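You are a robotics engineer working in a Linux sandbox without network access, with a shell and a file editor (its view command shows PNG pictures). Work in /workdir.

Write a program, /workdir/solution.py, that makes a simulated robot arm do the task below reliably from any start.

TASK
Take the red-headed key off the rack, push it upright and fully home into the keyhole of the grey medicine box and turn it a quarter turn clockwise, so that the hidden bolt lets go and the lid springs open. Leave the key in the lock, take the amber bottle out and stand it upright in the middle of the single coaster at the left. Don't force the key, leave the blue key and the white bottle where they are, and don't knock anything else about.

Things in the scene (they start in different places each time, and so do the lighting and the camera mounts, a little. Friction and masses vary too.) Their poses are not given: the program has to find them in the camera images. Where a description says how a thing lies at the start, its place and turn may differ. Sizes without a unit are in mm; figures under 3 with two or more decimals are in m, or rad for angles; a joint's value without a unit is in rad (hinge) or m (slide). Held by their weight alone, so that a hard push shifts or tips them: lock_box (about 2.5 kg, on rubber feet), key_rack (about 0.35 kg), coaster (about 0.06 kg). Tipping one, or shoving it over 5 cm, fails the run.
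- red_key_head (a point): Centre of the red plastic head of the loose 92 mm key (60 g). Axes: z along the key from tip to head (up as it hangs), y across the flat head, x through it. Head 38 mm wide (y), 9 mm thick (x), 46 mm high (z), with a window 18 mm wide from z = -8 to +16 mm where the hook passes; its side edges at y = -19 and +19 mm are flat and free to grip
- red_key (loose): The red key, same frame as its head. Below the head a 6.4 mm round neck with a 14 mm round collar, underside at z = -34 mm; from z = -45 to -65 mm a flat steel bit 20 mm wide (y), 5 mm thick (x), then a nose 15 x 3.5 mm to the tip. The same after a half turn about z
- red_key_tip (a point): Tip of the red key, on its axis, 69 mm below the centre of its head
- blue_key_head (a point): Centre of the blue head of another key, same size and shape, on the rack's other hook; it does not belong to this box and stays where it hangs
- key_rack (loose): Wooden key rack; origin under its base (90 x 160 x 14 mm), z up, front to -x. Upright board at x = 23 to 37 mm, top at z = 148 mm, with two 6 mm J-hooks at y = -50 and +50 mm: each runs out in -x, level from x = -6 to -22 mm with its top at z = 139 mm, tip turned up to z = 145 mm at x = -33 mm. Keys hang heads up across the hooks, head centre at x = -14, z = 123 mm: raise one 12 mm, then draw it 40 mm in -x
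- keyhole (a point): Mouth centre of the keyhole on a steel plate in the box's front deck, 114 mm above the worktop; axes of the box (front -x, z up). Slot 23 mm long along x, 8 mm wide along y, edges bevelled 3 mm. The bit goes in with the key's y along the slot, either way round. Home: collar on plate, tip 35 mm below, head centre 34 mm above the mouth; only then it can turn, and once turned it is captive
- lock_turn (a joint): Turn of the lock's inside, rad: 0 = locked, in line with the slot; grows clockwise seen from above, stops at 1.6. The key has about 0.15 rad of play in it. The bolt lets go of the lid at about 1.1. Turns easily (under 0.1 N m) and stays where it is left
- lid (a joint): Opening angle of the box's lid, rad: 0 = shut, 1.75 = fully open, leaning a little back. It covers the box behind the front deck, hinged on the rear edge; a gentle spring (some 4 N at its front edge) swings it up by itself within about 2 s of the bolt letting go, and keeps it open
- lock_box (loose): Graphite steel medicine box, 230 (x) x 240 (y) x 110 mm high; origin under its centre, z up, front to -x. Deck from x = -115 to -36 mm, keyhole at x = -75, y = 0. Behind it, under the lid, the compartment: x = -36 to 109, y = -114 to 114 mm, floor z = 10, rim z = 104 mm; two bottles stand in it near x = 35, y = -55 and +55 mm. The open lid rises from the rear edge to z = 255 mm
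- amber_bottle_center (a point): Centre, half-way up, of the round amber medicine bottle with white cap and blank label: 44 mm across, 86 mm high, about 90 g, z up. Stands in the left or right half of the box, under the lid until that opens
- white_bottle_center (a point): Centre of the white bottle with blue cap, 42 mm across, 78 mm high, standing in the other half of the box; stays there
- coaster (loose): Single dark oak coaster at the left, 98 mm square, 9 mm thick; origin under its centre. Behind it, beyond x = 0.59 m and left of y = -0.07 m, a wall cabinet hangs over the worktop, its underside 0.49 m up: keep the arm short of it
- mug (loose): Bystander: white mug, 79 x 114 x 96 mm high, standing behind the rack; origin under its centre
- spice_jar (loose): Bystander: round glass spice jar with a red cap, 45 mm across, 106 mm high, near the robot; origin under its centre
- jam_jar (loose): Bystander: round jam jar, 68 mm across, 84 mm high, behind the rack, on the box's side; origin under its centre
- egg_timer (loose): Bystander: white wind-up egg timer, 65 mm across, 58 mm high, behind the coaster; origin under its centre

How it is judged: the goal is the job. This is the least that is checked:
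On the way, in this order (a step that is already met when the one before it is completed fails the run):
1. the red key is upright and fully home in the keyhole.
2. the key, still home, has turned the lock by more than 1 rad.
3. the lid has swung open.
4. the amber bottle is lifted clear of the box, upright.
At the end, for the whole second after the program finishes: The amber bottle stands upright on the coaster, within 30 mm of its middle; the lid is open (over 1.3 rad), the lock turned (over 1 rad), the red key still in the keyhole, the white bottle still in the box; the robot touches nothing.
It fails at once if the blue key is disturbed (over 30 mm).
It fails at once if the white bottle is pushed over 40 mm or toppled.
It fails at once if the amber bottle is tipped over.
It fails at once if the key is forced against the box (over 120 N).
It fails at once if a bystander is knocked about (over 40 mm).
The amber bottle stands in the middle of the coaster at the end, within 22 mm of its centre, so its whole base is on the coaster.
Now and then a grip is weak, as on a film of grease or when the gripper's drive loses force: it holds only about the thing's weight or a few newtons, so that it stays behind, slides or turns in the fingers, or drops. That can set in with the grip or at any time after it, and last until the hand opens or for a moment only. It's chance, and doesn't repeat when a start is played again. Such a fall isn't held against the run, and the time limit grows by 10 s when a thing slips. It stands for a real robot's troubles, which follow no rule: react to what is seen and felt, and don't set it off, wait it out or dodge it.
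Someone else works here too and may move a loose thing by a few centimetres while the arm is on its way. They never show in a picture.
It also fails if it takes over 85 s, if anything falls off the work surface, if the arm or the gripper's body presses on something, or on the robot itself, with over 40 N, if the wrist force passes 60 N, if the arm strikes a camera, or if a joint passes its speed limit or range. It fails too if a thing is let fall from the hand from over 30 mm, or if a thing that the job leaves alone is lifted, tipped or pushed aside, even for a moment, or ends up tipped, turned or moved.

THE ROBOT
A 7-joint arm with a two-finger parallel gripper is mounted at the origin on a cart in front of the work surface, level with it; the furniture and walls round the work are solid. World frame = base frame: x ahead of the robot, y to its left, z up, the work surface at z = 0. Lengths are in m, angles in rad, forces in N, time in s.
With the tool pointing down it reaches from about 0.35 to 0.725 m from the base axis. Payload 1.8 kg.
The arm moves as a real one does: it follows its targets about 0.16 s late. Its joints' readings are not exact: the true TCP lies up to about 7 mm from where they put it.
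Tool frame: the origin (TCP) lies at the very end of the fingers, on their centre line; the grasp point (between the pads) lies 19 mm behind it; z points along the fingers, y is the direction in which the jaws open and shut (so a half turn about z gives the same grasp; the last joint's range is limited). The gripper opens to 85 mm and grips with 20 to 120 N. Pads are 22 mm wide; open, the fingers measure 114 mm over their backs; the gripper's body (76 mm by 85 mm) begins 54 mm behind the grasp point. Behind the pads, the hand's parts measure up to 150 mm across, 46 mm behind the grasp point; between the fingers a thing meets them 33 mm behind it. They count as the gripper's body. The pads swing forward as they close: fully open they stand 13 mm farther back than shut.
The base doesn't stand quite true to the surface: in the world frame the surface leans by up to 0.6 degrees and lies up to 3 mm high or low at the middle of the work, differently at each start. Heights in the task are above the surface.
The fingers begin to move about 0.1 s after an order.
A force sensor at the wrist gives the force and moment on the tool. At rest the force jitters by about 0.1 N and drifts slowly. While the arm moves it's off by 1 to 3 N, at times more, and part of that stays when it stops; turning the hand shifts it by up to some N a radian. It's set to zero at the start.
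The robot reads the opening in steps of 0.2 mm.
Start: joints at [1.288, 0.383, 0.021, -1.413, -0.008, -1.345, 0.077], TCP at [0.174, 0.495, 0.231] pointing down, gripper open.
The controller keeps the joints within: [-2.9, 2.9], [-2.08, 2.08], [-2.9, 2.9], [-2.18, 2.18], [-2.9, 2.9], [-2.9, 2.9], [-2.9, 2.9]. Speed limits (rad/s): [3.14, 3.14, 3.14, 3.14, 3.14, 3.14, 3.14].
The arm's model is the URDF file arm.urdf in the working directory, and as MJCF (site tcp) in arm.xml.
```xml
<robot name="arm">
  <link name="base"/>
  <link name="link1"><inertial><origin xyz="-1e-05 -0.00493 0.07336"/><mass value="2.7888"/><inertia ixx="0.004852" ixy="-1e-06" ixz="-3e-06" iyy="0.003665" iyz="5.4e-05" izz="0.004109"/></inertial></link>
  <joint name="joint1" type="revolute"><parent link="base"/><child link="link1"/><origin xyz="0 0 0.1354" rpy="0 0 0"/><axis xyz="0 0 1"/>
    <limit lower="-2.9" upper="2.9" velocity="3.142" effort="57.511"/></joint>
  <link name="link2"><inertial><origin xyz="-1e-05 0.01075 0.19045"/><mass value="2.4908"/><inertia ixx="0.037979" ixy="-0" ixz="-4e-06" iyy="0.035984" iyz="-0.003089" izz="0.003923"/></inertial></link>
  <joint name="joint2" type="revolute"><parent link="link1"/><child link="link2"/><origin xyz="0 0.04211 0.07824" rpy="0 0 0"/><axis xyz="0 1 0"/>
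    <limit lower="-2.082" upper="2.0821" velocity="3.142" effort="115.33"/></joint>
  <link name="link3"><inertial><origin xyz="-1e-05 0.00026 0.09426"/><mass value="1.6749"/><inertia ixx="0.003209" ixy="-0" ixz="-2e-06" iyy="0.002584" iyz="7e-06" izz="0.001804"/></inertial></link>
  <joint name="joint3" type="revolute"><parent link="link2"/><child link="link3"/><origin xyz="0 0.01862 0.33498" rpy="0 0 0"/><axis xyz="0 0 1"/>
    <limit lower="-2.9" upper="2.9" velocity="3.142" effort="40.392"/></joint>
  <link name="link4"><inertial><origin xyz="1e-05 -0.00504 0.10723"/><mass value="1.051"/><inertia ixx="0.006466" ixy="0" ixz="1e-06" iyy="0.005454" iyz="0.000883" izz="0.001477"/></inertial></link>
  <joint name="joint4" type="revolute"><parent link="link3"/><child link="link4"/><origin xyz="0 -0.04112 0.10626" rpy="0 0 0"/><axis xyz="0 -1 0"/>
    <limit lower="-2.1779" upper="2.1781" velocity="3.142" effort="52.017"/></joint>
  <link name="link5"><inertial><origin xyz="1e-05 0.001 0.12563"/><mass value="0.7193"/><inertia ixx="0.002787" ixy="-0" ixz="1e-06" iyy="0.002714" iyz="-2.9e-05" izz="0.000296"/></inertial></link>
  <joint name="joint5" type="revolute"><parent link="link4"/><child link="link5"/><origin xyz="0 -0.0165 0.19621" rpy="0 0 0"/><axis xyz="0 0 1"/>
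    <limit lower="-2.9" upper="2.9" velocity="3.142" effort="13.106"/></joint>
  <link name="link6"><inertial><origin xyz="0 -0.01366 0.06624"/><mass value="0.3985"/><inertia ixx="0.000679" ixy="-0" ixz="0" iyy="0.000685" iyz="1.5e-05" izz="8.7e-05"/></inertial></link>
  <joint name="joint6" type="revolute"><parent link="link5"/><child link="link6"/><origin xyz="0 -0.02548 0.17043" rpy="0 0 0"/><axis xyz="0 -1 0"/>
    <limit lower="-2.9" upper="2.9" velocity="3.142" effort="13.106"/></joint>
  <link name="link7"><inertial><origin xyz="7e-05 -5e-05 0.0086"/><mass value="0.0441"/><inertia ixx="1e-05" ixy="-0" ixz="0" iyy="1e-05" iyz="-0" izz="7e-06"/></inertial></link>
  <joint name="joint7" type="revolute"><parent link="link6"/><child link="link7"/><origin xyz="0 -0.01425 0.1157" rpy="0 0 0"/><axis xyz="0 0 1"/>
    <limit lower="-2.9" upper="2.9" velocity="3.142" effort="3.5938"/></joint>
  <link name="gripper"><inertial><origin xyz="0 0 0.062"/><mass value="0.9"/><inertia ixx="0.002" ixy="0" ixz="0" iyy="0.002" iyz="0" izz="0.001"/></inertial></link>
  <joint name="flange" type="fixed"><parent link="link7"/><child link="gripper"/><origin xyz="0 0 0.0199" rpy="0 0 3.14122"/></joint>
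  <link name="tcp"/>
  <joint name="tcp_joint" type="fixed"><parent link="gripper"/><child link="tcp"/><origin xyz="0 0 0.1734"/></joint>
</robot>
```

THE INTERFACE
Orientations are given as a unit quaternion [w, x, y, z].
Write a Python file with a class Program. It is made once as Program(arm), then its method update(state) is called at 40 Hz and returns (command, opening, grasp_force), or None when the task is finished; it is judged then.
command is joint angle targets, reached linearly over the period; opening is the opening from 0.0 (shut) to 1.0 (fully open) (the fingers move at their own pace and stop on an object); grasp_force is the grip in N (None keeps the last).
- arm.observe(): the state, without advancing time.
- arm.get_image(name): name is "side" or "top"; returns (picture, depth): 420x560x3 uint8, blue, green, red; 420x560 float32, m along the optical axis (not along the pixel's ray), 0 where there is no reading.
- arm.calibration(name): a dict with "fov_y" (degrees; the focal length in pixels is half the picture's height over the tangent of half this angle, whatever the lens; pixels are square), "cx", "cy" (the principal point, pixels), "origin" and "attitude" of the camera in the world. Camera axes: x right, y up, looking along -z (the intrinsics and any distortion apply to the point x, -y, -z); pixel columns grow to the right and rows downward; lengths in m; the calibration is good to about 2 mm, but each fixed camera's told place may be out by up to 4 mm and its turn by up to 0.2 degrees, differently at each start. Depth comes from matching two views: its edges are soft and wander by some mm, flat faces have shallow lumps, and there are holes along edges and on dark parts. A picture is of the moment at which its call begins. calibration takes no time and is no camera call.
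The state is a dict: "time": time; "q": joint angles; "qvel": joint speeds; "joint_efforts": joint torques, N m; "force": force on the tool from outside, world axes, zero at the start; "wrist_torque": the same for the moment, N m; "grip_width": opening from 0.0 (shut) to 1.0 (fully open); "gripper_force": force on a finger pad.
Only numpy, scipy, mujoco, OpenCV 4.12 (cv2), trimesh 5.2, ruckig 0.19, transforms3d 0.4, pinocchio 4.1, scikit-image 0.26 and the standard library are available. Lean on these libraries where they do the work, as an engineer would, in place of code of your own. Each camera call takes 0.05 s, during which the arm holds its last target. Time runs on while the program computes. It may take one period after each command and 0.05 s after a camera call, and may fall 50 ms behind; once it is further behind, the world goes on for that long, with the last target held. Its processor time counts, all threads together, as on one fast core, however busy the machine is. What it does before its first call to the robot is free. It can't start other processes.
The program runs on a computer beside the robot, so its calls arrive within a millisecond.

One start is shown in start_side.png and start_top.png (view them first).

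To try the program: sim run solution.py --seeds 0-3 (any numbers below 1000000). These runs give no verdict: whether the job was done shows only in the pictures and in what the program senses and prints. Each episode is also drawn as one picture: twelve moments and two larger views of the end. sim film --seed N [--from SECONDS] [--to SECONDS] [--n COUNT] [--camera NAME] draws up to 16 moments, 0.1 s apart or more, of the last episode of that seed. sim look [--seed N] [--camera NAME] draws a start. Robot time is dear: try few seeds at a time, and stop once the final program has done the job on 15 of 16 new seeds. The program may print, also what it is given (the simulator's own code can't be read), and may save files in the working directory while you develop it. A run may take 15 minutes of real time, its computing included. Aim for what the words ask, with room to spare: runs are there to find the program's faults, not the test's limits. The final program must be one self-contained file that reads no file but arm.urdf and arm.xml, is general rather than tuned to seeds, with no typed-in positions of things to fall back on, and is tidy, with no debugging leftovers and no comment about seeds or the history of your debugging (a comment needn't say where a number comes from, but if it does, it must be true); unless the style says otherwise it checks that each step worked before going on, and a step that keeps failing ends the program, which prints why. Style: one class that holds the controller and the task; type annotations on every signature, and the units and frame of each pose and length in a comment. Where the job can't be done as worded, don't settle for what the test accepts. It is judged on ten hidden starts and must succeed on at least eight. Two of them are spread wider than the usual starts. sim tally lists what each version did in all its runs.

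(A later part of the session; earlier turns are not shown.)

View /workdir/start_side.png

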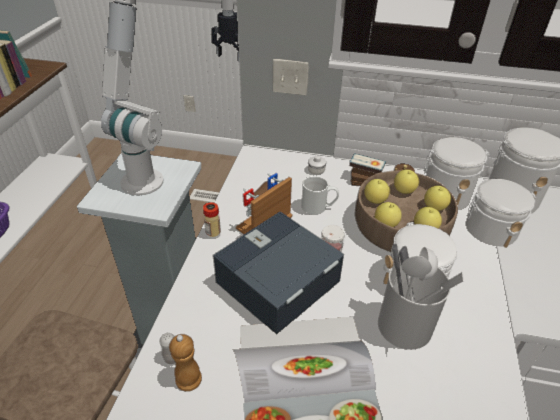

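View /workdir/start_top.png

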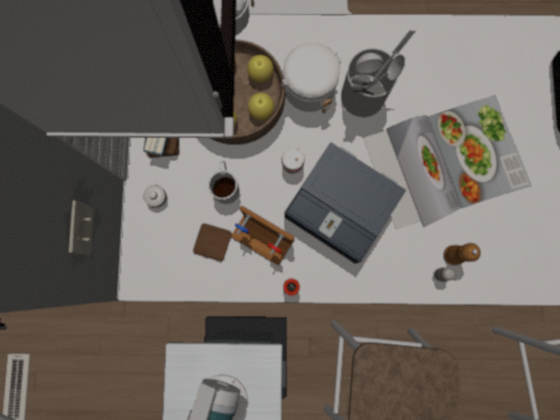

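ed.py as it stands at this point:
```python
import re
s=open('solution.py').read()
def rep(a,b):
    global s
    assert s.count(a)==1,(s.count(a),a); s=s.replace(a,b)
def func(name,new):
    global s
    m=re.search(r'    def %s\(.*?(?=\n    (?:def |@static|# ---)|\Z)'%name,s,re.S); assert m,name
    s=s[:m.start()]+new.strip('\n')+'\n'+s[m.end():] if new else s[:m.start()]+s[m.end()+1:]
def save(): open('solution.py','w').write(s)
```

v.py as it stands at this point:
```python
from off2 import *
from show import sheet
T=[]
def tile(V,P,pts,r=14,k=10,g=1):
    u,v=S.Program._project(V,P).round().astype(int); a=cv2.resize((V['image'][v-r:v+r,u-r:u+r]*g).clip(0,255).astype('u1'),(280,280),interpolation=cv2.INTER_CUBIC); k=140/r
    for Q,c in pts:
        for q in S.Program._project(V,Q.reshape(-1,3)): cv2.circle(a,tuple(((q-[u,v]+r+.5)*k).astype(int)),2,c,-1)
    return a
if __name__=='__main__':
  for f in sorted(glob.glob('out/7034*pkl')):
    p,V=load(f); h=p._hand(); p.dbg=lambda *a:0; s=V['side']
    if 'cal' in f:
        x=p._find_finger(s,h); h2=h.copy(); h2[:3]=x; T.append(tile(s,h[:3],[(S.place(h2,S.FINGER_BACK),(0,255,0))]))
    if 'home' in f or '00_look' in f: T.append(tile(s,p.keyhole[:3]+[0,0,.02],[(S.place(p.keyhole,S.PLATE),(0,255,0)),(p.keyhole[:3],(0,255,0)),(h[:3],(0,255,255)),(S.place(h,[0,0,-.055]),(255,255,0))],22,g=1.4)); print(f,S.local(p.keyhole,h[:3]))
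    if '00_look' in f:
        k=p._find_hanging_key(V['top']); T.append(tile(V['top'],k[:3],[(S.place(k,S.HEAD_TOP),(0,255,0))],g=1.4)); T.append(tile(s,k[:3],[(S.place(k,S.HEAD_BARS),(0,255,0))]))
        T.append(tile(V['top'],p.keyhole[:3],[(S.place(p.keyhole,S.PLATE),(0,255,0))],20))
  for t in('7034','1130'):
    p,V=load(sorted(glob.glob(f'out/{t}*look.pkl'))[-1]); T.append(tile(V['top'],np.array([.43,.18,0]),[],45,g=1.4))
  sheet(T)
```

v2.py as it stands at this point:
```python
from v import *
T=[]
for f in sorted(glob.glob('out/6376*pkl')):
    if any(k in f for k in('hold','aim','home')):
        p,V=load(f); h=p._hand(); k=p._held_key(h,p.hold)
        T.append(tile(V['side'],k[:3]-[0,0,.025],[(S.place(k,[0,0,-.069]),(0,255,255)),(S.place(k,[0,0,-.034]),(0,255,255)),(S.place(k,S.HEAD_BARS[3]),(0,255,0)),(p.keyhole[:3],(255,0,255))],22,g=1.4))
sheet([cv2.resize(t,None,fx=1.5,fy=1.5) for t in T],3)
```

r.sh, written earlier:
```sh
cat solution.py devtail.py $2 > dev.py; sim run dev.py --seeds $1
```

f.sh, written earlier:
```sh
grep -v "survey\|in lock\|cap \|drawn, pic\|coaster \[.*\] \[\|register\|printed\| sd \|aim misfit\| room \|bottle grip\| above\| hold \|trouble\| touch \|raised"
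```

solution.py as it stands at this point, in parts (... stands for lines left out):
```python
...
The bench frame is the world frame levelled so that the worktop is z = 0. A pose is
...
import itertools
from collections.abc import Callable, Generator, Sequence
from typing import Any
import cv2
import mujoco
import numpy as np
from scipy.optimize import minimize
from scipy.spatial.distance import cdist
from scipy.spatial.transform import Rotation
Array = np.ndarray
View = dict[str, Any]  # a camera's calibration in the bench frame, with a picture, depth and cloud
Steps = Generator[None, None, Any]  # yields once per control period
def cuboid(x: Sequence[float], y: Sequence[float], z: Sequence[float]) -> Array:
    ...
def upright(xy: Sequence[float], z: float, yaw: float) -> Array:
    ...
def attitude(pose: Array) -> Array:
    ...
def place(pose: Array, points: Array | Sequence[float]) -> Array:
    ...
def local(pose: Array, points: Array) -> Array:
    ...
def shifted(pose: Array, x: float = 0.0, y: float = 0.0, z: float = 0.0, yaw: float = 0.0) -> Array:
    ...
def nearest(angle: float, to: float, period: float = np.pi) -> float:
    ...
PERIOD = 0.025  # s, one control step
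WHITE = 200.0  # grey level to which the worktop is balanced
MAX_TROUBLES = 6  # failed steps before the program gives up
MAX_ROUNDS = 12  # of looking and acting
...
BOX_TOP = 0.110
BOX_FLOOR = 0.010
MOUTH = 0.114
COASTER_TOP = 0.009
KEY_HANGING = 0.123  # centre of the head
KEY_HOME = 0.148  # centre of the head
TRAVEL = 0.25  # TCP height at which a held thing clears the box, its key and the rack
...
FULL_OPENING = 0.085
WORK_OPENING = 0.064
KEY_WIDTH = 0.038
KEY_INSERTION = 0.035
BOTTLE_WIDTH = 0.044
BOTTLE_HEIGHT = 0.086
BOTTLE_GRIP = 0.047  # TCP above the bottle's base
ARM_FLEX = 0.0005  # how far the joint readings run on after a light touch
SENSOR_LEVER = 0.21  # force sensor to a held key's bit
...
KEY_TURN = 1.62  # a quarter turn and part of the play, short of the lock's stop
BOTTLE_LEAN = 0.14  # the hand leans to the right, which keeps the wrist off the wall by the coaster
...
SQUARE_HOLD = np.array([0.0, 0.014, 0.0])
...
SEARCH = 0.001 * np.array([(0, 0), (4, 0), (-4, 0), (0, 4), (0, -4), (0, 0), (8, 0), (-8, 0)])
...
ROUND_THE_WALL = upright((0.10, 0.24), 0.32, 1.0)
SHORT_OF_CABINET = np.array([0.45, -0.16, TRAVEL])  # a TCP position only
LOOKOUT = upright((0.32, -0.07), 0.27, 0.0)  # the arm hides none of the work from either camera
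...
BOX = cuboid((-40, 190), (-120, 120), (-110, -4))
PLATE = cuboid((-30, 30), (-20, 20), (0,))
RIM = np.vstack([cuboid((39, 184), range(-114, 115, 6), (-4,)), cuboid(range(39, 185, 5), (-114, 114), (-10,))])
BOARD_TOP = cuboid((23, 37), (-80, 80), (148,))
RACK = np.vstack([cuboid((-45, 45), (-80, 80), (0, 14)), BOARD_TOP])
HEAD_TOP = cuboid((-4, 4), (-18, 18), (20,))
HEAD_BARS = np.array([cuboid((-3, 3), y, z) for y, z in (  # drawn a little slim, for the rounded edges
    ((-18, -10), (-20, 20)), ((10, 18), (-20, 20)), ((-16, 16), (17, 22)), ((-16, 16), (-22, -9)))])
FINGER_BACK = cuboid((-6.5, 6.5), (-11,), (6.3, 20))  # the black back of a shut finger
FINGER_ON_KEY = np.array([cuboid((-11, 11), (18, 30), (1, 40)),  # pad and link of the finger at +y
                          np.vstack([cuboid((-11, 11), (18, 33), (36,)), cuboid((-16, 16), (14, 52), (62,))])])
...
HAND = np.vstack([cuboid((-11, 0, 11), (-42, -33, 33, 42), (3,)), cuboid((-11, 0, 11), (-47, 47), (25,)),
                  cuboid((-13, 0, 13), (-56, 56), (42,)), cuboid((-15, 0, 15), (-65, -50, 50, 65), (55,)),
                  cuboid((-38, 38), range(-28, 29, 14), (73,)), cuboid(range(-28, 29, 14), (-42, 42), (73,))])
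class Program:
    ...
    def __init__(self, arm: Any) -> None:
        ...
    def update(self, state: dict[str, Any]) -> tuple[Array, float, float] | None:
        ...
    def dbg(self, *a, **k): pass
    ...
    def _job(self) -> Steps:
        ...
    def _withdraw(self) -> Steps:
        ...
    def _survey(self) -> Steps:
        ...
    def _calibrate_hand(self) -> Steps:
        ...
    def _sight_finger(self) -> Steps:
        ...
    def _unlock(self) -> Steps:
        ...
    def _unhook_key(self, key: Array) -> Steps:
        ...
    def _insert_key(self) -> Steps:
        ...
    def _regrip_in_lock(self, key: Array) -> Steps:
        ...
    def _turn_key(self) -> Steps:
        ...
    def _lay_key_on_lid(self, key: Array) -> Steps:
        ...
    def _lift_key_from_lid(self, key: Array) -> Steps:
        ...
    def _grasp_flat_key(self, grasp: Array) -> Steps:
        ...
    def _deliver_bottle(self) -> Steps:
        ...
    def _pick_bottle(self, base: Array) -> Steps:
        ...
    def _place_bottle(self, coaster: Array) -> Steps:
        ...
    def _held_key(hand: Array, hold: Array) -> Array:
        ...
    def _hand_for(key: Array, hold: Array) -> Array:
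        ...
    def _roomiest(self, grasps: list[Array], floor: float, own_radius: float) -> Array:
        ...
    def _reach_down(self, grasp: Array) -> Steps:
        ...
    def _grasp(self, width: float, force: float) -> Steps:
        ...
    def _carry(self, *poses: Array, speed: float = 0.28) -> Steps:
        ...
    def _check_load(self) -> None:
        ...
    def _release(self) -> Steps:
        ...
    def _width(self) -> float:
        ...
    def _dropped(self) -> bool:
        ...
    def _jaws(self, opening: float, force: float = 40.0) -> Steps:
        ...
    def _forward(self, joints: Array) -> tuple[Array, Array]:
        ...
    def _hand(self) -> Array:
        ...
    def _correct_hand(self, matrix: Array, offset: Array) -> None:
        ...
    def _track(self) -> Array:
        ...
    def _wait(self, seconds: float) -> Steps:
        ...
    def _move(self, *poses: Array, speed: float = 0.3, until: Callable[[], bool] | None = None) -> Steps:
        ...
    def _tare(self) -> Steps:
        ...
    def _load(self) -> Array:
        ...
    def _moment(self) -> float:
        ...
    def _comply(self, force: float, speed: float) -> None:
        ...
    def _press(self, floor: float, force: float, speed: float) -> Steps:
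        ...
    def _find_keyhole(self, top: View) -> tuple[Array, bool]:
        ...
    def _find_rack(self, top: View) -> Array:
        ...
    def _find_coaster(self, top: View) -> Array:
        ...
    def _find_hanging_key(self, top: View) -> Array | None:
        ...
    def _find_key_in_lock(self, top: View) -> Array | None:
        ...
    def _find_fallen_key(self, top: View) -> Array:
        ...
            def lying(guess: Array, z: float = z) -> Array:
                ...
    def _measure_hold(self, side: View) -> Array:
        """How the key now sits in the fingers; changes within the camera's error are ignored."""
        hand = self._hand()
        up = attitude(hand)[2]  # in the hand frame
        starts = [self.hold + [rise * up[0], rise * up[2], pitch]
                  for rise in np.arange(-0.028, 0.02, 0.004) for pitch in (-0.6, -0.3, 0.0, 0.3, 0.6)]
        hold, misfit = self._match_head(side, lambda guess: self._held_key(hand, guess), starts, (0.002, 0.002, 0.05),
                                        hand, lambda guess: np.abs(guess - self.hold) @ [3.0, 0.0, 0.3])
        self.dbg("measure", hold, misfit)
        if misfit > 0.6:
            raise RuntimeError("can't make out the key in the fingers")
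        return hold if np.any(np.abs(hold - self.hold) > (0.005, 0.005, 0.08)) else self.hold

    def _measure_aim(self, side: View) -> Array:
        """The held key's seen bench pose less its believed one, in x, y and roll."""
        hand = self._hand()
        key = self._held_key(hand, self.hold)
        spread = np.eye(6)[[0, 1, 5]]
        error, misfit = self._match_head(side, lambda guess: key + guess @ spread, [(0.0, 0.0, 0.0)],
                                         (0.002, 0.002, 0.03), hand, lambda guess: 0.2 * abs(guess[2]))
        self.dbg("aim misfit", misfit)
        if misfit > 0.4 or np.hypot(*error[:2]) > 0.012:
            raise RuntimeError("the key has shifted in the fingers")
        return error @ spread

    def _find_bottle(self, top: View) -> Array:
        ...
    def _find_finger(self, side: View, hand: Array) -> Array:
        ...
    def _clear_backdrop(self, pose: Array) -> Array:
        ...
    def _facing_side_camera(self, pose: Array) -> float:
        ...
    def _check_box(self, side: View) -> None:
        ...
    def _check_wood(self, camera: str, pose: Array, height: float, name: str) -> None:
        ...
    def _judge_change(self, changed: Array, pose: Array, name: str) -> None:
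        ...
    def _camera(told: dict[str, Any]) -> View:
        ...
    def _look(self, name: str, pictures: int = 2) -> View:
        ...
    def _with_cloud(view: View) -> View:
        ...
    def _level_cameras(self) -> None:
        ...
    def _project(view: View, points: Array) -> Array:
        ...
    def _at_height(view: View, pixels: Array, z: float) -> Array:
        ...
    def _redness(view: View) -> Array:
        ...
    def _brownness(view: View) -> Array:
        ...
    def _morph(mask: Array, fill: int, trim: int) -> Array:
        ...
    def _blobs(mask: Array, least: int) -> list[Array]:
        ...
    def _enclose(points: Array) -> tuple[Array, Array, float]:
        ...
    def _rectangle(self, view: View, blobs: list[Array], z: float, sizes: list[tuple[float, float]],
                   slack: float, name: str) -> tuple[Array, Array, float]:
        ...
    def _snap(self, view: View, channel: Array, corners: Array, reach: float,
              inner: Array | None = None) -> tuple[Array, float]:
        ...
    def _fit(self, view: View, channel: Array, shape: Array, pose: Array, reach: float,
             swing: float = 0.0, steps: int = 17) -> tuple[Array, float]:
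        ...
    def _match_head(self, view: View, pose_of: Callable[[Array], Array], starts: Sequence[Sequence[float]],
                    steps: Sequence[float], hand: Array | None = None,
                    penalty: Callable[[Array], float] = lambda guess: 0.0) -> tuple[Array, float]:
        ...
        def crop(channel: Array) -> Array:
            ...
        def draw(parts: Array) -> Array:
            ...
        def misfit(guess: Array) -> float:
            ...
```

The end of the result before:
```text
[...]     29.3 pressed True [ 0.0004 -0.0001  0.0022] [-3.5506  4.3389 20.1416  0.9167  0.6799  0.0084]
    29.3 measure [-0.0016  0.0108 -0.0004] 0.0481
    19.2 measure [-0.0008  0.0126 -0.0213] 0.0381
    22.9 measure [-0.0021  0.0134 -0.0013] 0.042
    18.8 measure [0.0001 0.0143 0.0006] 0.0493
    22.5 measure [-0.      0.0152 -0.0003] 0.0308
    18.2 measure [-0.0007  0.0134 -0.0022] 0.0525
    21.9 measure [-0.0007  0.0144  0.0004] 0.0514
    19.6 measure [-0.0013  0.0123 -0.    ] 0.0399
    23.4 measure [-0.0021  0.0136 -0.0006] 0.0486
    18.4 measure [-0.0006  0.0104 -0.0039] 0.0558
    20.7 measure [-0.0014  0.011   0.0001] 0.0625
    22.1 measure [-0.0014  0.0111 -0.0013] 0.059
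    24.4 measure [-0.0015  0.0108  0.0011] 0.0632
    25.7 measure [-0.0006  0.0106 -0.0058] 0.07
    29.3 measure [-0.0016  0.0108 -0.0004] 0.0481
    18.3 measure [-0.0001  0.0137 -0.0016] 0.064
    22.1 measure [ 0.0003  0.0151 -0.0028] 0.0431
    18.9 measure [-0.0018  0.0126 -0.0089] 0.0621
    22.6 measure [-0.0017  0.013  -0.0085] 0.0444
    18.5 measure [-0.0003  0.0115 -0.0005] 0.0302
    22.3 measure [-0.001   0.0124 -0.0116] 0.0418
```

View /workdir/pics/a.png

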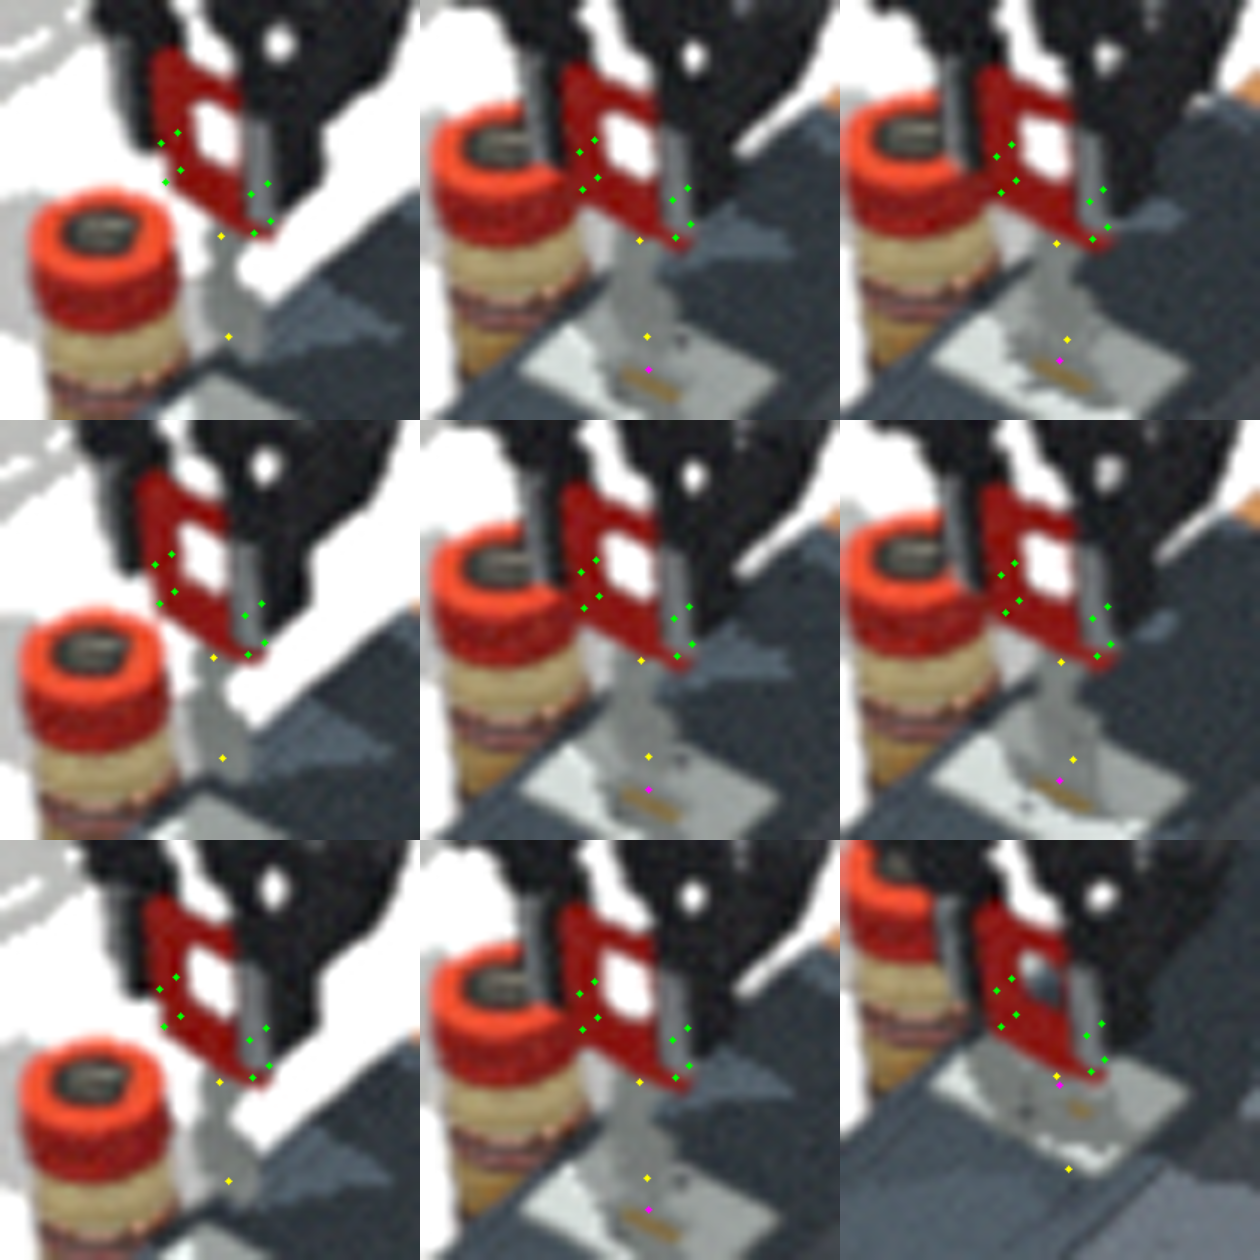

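```bash
cd /workdir; python3 - <<'E'
from ed import *
rep('''        return hold if np.any(np.abs(hold - self.hold) > (0.005, 0.005, 0.08)) else self.hold''','''        slipped = np.any(np.abs(hold - self.hold) > (0.005, 0.005, 0.08))
        return hold if slipped else self.hold + (hold - self.hold) * [0.0, 0.5, 0.0]''')
rep("changes within the camera's error are ignored","changes within the camera's error count for little")
rep('0.2 * abs(guess[2])','0.4 * abs(guess[2])')
save()
E
cat > inj.py <<'E'
_Q = Program
class Program(_Q):
    fired = 0
    def update(s, st):
        r = super().update(st)
        if r is None: return r
        mode = MODES[s.tag]; t = st['time']; p = s._hand()
        key = s.held == KEY_WIDTH; bot = s.held == BOTTLE_WIDTH
        if not s.fired and ((mode=='drop_mid' and key and p[2]>.2 and p[1]<s.rack[1]-.14) or (mode=='drop_box' and key and p[2]>.2 and np.linalg.norm(p[:2]-s.keyhole[:2])<.02)
            or (mode=='drop_rack' and key and p[2]>.135) or (mode=='drop_hook' and key and p[2]>.119) or (mode=='drop_turn' and key and p[2]<.14 and p[1]<-.15 and p[3]<s.keyhole[3]+.9)
            or (mode=='drop_lift' and bot and p[2]>.085) or (mode=='drop_carry' and bot and p[1]>-.17) or (mode=='drop_place' and bot and p[1]>.05 and p[2]<.1)):
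            s.fired = t; print('INJECT', mode, t, p[:3])
        if s.fired and mode.startswith('drop') and t - s.fired < .5: return r[0], .75, r[2]
        return r
    def _unhook_key(s, key):
        if MODES[s.tag]=='skew' and not s.fired:
            s.fired=1; yield from super()._unhook_key(key+[0,0,.009,0,.25,0]); s.hold=SQUARE_HOLD
        else: yield from super()._unhook_key(key)
E
cat > m.py <<'E'
MODES={'4297':'drop_mid','5405':'drop_box','8731':'drop_rack','6376':'skew','6216':'drop_turn','8091':'drop_lift'}
E
cat m.py inj.py > x.py; sed -i 's/grep -v "/grep -v "backdrop\\| sd \\| finger (\\|/; s/measure\\|//' f.sh; rm -r out; mkdir out; sh r.sh 7,8,10,13,15,16 x.py >run.txt; sh f.sh <run.txt
```

```text
seed 7: ran (80.03 s, 0.07 s of it while the program computed)
  peaks (forces smoothed over 0.04 s; joint_speed as a share of its limit): {'wrist_N': 17.85, 'joint_speed': 0.72}
    tag 4297
    14.3 grasp 0.0365 79.5723 [ 0.1611  0.0809  2.964   0.0549  0.0269 -0.0046]
    INJECT drop_mid 18.1 [ 0.3978 -0.0991  0.2258]
    18.3 s: the load slipped out of the fingers
    19.8 fallen [(0.7060388922691345, array([ 0.7028, -0.7035,  0.002 ,  1.3177,  1.5708,  0.    ])), (0.5346158146858215, array([ 0.5793, -0.6993,  0.0045,  0.6807,  1.5708,  0.    ])), (0.13253964483737946, array([ 0.3216, -0.2504,  0.0047, -2.8671,  1.5708,  0.    ]))]
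    24.6 flat [-0.0028  0.0018 -0.0094 -0.0009  0.0056  0.0063]
    25.2 grasp 0.0348 100.098 [-0.4171 -0.2598  2.0999  0.0062  0.0325 -0.0045]
    31.5 fallen [(0.6754411458969116, array([ 0.7036, -0.7115,  0.0011,  1.4412,  1.5708,  0.    ])), (0.4941873252391815, array([ 0.5813, -0.6981,  0.005 ,  0.9871,  1.5708,  0.    ])), (0.011911378242075443, array([ 0.4758, -0.3848,  0.1138, -2.0611,  1.5708,  0.    ]))]
    36.4 flat [-0.0001 -0.0003 -0.0072 -0.0161 -0.0081  0.007 ]
    37.0 grasp 0.0344 99.2577 [-3.1833  1.4327  4.7393  0.7767  0.2425  0.4694]
    39.6 measure [-0.0009 -0.0004 -0.7912] 0.0415
    40.7 aim [ 0.0003 -0.0009  0.      0.      0.     -0.0003] try [0. 0.]
    42.0 pressed True [-0.0022 -0.001   0.0358] [-1.2831  3.8763 11.0661 -0.4807  0.9643 -0.4016]
    42.0 measure [-0.0009  0.     -0.8289] 0.0863
    43.4 measure [-0.0008 -0.0001 -0.7877] 0.0395
    44.5 aim [ 0.0005 -0.0011  0.      0.      0.     -0.0004] try [0.004 0.   ]
    45.8 pressed True [-0.0025 -0.0007  0.0364] [-1.6116  4.725  11.6925 -0.4648  1.0946 -0.4596]
    45.8 measure [-0.0004 -0.0002 -0.8322] 0.0834
    47.1 measure [-0.0008 -0.0002 -0.7874] 0.038
    48.2 aim [ 0.0007 -0.0006  0.      0.      0.     -0.005 ] try [-0.004  0.   ]
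    50.9 pressed True [-0.0004 -0.0003  0.0017] [-0.0162  6.3398 10.9173 -0.2009  0.6403 -0.3717]
    50.9 measure [-0.0018  0.0002 -0.8045] 0.0812
    57.4 grasp 0.0365 79.6611 [ 0.4226  0.0122  2.6041  0.0357 -0.0235  0.0092]
    60.6 turned False [-1.1285 -1.9301  6.2435 -0.0078  0.021   0.0317] 0.0365
    68.0 grasp 0.0405 61.0632 [ 0.0395 -0.1716  5.4279  0.1004  0.0601  0.0057]
    75.5 placed True [ 0.0009  0.0002 -0.0033  0.0002 -0.0009 -0.0024] [ 0.2395 -0.4236  5.3662  0.138  -0.0108 -0.0127]
    Done at 78.3 s: the box is open and the bottle is on the coaster
seed 8: stopped at 85.00 s: out of time (85.0 s)
  peaks (forces smoothed over 0.04 s; joint_speed as a share of its limit): {'wrist_N': 14.21, 'joint_speed': 0.72}; upsets: ['coaster was moved 16 mm at 13.4 s']
    tag 5405
    13.9 grasp 0.0365 79.6456 [ 0.0354  0.4687  2.1898 -0.016   0.005  -0.0003]
    INJECT drop_box 18.25 [ 0.4022 -0.2947  0.217 ]
    18.4 s: the load slipped out of the fingers
    22.9 s: the open hand touched something
    27.9 s: the open hand touched something
    32.5 s: the open hand touched something
    38.2 grasp 0.0259 0.0 [-0.2649  0.1257 -0.2914 -0.0065 -0.0127 -0.0018]
    38.8 s: the grip is empty or weak
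    40.5 fallen [(0.6442280411720276, array([ 0.6991, -0.6964,  0.0006,  0.8644,  1.5708,  0.    ])), (0.4999236464500427, array([ 0.5771, -0.7002,  0.0024,  1.0195,  1.5708,  0.    ])), (0.020472709089517593, array([ 0.4654, -0.3609,  0.1121, -0.3407,  1.5708,  0.    ]))]
    45.3 flat [-0.0011  0.0012 -0.0074  0.0064  0.0062  0.0003]
    45.9 grasp 0.0348 100.5271 [-0.3562 -0.2234  2.0056 -0.041   0.0628 -0.0036]
    53.0 fallen [(0.6407064199447632, array([ 0.6999, -0.696 ,  0.0003,  0.7535,  1.5708,  0.    ])), (0.018204163759946823, array([ 0.482 , -0.3403,  0.1133, -1.8035,  1.5708,  0.    ]))]
    58.0 flat [-0.      0.0001 -0.0067 -0.0101 -0.0023  0.0063]
    58.6 grasp 0.0344 100.0187 [-1.8643 -0.4773  4.3121  0.4855  0.1749  0.208 ]
    61.2 measure [-0.0028  0.0013 -0.7864] 0.0492
    62.3 aim [ 0.0001  0.0006  0.      0.      0.     -0.0004] try [0. 0.]
    63.6 pressed True [-0.0021 -0.0016  0.0358] [-1.7783  4.0858 11.8478 -0.674   0.7555 -0.3779]
    63.6 measure [-0.0038  0.0022 -0.8182] 0.0563
    65.0 measure [-0.0024  0.0015 -0.7929] 0.0441
    66.1 aim [-0.0006  0.0005  0.      0.      0.      0.    ] try [0.004 0.   ]
    67.4 pressed True [-0.0019 -0.0014  0.0362] [-3.2026  3.4644 12.3298 -0.8743  1.024  -0.5311]
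    67.4 measure [-0.0037  0.0021 -0.8099] 0.0525
    68.8 measure [-0.0033  0.0018 -0.7861] 0.046
    69.8 aim [ 0.0001  0.      0.      0.      0.     -0.    ] try [-0.004  0.   ]
    72.5 pressed True [-0.0008 -0.0007  0.0015] [-2.4066  7.0108 13.0297 -0.6561  0.8368 -0.5338]
    72.5 measure [-0.0039  0.0027 -0.7905] 0.0493
    79.5 grasp 0.0365 79.7245 [-0.2286  0.5072  2.3486  0.0004  0.0072 -0.0021]
    82.7 turned False [-0.8334  4.63   10.2804  0.0594 -0.0351  0.0287] 0.0365
seed 10: ran (34.93 s)
  peaks (forces smoothed over 0.04 s; joint_speed as a share of its limit): {'wrist_N': 19.46, 'joint_speed': 0.8}
    tag 8731
    13.9 grasp 0.0365 79.6308 [ 0.0578  0.3452  2.7419  0.0642 -0.0009  0.0195]
    INJECT drop_rack 16.375 [ 0.4627 -0.0169  0.1367]
    16.6 s: the load slipped out of the fingers
    18.0 fallen [(0.6790056228637695, array([ 0.7009, -0.7112, -0.0004,  1.4336,  1.5708,  0.    ])), (0.09025602042675018, array([0.5242, 0.0049, 0.016 , 0.3859, 1.5708, 0.    ]))]
    22.6 flat [-0.0022 -0.0013 -0.003  -0.0039  0.0047  0.0018]
    23.1 grasp 0.0346 99.5115 [-0.7481 -0.4542  2.5574  0.0375 -0.0819 -0.0196]
    31.1 s: can't see the key rack
    31.7 s: can't see the key rack
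    32.2 s: can't see the key rack
    32.8 s: can't see the key rack
    33.3 s: can't see the key rack
    Stopped at 33.3 s: could not unlock the box: can't see the key rack
seed 13: ran (54.15 s)
  peaks (forces smoothed over 0.04 s; joint_speed as a share of its limit): {'wrist_N': 15.44, 'joint_speed': 0.71}; upsets: ['coaster was moved 32 mm at 42.2 s']
    tag 6376
    13.8 grasp 0.0361 79.5886 [ 0.4347  0.2459  5.1438  0.1613  0.1167 -0.0307]
    18.5 measure [ 0.0001  0.0036 -0.2706] 0.1387
    19.6 aim [ 0.0006 -0.0005  0.      0.      0.      0.    ] try [0. 0.]
    22.2 pressed True [-0.0005 -0.0003 -0.0001] [-0.6043  4.5081 15.7911  0.321   0.6701 -0.169 ]
    22.2 measure [ 0.0001  0.0037 -0.2706] 0.0311
    28.6 grasp 0.0365 79.8543 [ 0.0516  0.1455  2.7061 -0.0346  0.0154  0.0047]
    31.8 turned False [ 2.4759  1.0993  6.3901  0.0148  0.0161 -0.0181] 0.0365
    39.0 grasp 0.0407 61.1762 [ 0.5386 -0.5425  5.1771  0.0672  0.0205 -0.0137]
    42.6 changed coaster or the rack 561
    42.6 s: the coaster or the rack seems to have been moved
    49.7 placed True [ 0.0011  0.0005 -0.0017 -0.0006 -0.0022 -0.0025] [-2.281  -1.4843 16.8135  0.1811  0.7694  0.0738]
    Done at 52.5 s: the box is open and the bottle is on the coaster
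seed 15: ran (53.55 s)
  peaks (forces smoothed over 0.04 s; joint_speed as a share of its limit): {'wrist_N': 19.17, 'joint_speed': 0.71}
    tag 6216
    8.3 finger 0.0075j
    13.9 grasp 0.0365 79.0922 [ 0.1431  0.7457  3.596   0.1246  0.0253 -0.0074]
    18.2 measure [ 0.0002  0.0119 -0.0023] 0.0572
    19.3 aim [ 0.0016 -0.0004  0.      0.      0.     -0.0005] try [0. 0.]
    22.0 pressed True [-0.001   0.0005  0.0016] [-2.3669  2.4297 17.7274  0.5276  0.5401  0.0108]
    22.0 measure [ 0.0007  0.0133 -0.    ] 0.0382
    INJECT drop_turn 23.475 [ 0.4201 -0.294   0.1371]
    24.9 turned False [ 0.4616 -2.0566  0.8848  0.0111  0.0216 -0.0458] 0.0259
    31.1 grasp 0.0365 79.1335 [ 0.6286  1.2302  4.3346  0.1525 -0.0496  0.0057]
    34.3 turned False [-0.1923 -0.9685  9.725   0.0571 -0.0183  0.0375] 0.0365
    41.7 grasp 0.0407 60.4454 [ 1.3761 -0.1634  6.9819  0.1699 -0.0956 -0.0352]
    49.1 placed True [ 0.0011  0.0005 -0.0009 -0.     -0.002  -0.003 ] [-1.9929 -1.3052 13.0697  0.182   0.6141  0.0888]
    Done at 52.0 s: the box is open and the bottle is on the coaster
seed 16: ran (40.38 s)
  peaks (forces smoothed over 0.04 s; joint_speed as a share of its limit): {'wrist_N': 16.63, 'joint_speed': 0.71}; upsets: ['coaster was moved 20 mm at 11.9 s']
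    tag 8091
    14.1 grasp 0.0365 79.43 [ 0.3493 -0.2363  2.9972  0.0292 -0.0156  0.0058]
    18.8 measure [-0.0021  0.0123 -0.0089] 0.0655
    19.9 aim [-0.0006 -0.0021  0.      0.      0.     -0.0012] try [0. 0.]
    22.7 pressed True [ 0.0004 -0.0007 -0.0008] [-2.0699  1.9858 15.9232  0.4402  0.3968 -0.0002]
    22.7 measure [-0.0019  0.0125 -0.0161] 0.0472
    25.6 turned False [-2.2155  2.2557  8.0256  0.1306  0.1138 -0.0325] 0.0365
    32.9 grasp 0.0407 60.7411 [-0.4997  0.3083  4.0386  0.0838 -0.0311  0.0049]
    INJECT drop_lift 33.575 [ 0.5012 -0.449   0.0881]
    33.8 s: the load slipped out of the fingers
    36.1 s: can't see the amber bottle standing anywhere
    36.7 s: can't see the amber bottle standing anywhere
    37.4 s: can't see the amber bottle standing anywhere
    38.0 s: can't see the amber bottle standing anywhere
    38.7 s: can't see the amber bottle standing anywhere
    Stopped at 38.7 s: could not stand the bottle on the coaster: can't see the amber bottle standing anywhere
6 run
```

```bash
cd /workdir; cat > v2.py <<'E'
from v import *
T=[]
def L(t,k): return [load(f) for f in sorted(glob.glob(f'out/{t}*{k}.pkl'))]
for t,i,P in(('5405',1,None),('5405',2,None),('8731',1,(.48,0,0)),('8731',2,(.48,-.05,0)),('8091',2,(.5,-.4,.05)),('4297',1,(.35,-.25,0))):
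    p,V=L(t,'look')[i]; P=np.array(P) if P else p.keyhole[:3]
    T+=[tile(V[n],P,[],45 if i!=2 or t!='8731' else 80) for n in('top','side')]
for k,i in(('flat',1),('hold',0),('aim',0),('home',0),('home',2)):
    p,V=L('4297',k)[i]; h=p._hand(); kk=p._held_key(h,p.hold); T.append(tile(V['side'],h[:3]-[0,0,.02],[(S.place(kk,[0,0,-.069]),(0,255,255)),(p.keyhole[:3],(255,0,255))],25,g=1.3))
sheet([cv2.resize(t,None,fx=1.15,fy=1.15) for t in T],6)
E
python3 v2.py; ls pics | tail -8; grep -A3 "^seed 10" run.txt >/dev/null; awk '/^seed 10/,/^seed 13/' run.txt | grep "room\|survey"; sim film --seed 10 --from 20 --to 31 --n 12
```

View /workdir/pics/a.png

```text
film_46_13.png
film_46_15.png
film_46_16.png
film_46_7.png
film_46_8.png
film_7_2.png
film_8_2.png
part_0_1.png
    2.4 survey [ 0.4553 -0.2945  0.114  -0.5331] False [ 0.5402 -0.0401  0.      0.3831]
    18.0 survey [ 0.4552 -0.2943  0.114  -0.5348] False [ 0.5402 -0.0404  0.      0.3839]
    18.0 room [ 1.  1.  1. 11.  9. 12.  1.  1.  1. 15. 15. 13.  1.  1.  1.] 9
picture: /workdir/pics/part_1_10.png
Traceback (most recent call last):
  File "/workdir/v2.py", line 5, in <module>
    p,V=L(t,'look')[i]; P=np.array(P) if P else p.keyhole[:3]
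        ~~~~~~~~~~~^^^
IndexError: list index out of range
```

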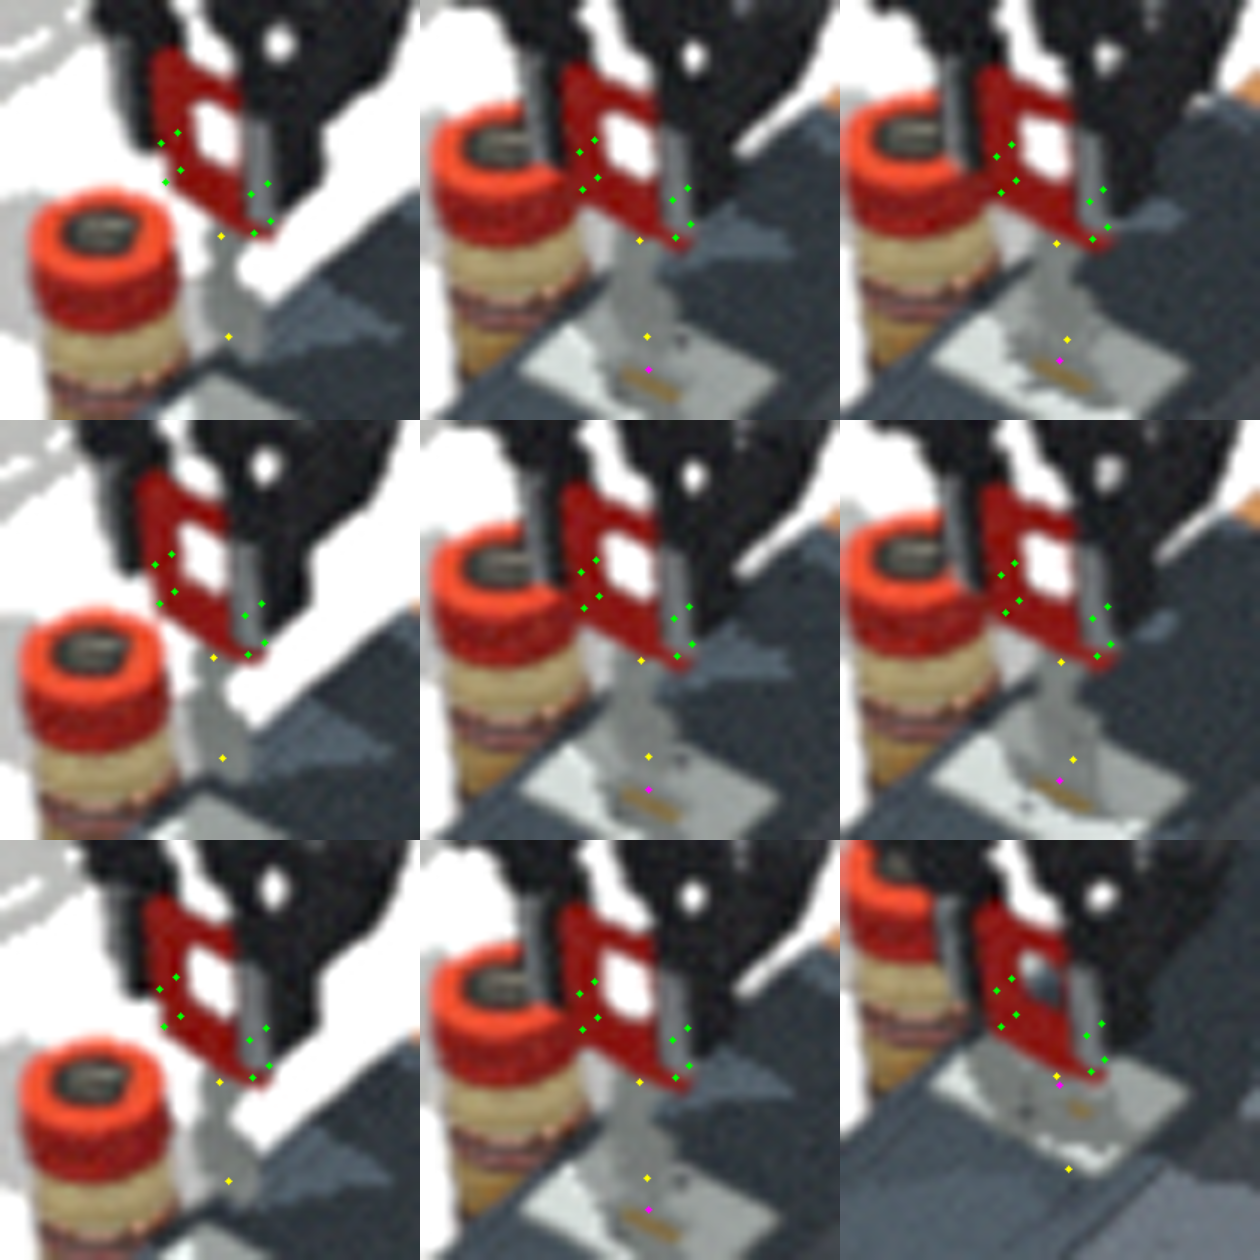

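```bash
cd /workdir; sed -i "s/('5405',1,None),('5405',2,None),//" v2.py; python3 v2.py; sim film --seed 8 --from 18 --to 24 --n 6; sed -i 's/        if r is None:$/        if r is None or (st["time"] > 84 and s.dump):/; s/for f,d in s.dump: pickle.dump(d, open(f,.wb.))/[pickle.dump(d, open(f,"wb")) for f,d in s.dump]; s.dump=[]/' devtail.py
```

View /workdir/pics/a.png

View /workdir/pics/part_1_10.png

View /workdir/pics/part_2_8.png

```text
picture: /workdir/pics/part_2_8.png
Traceback (most recent call last):
  File "/workdir/v2.py", line 5, in <module>
    p,V=L(t,'look')[i]; P=np.array(P) if P else p.keyhole[:3]
        ~~~~~~~~~~~^^^
IndexError: list index out of range
```

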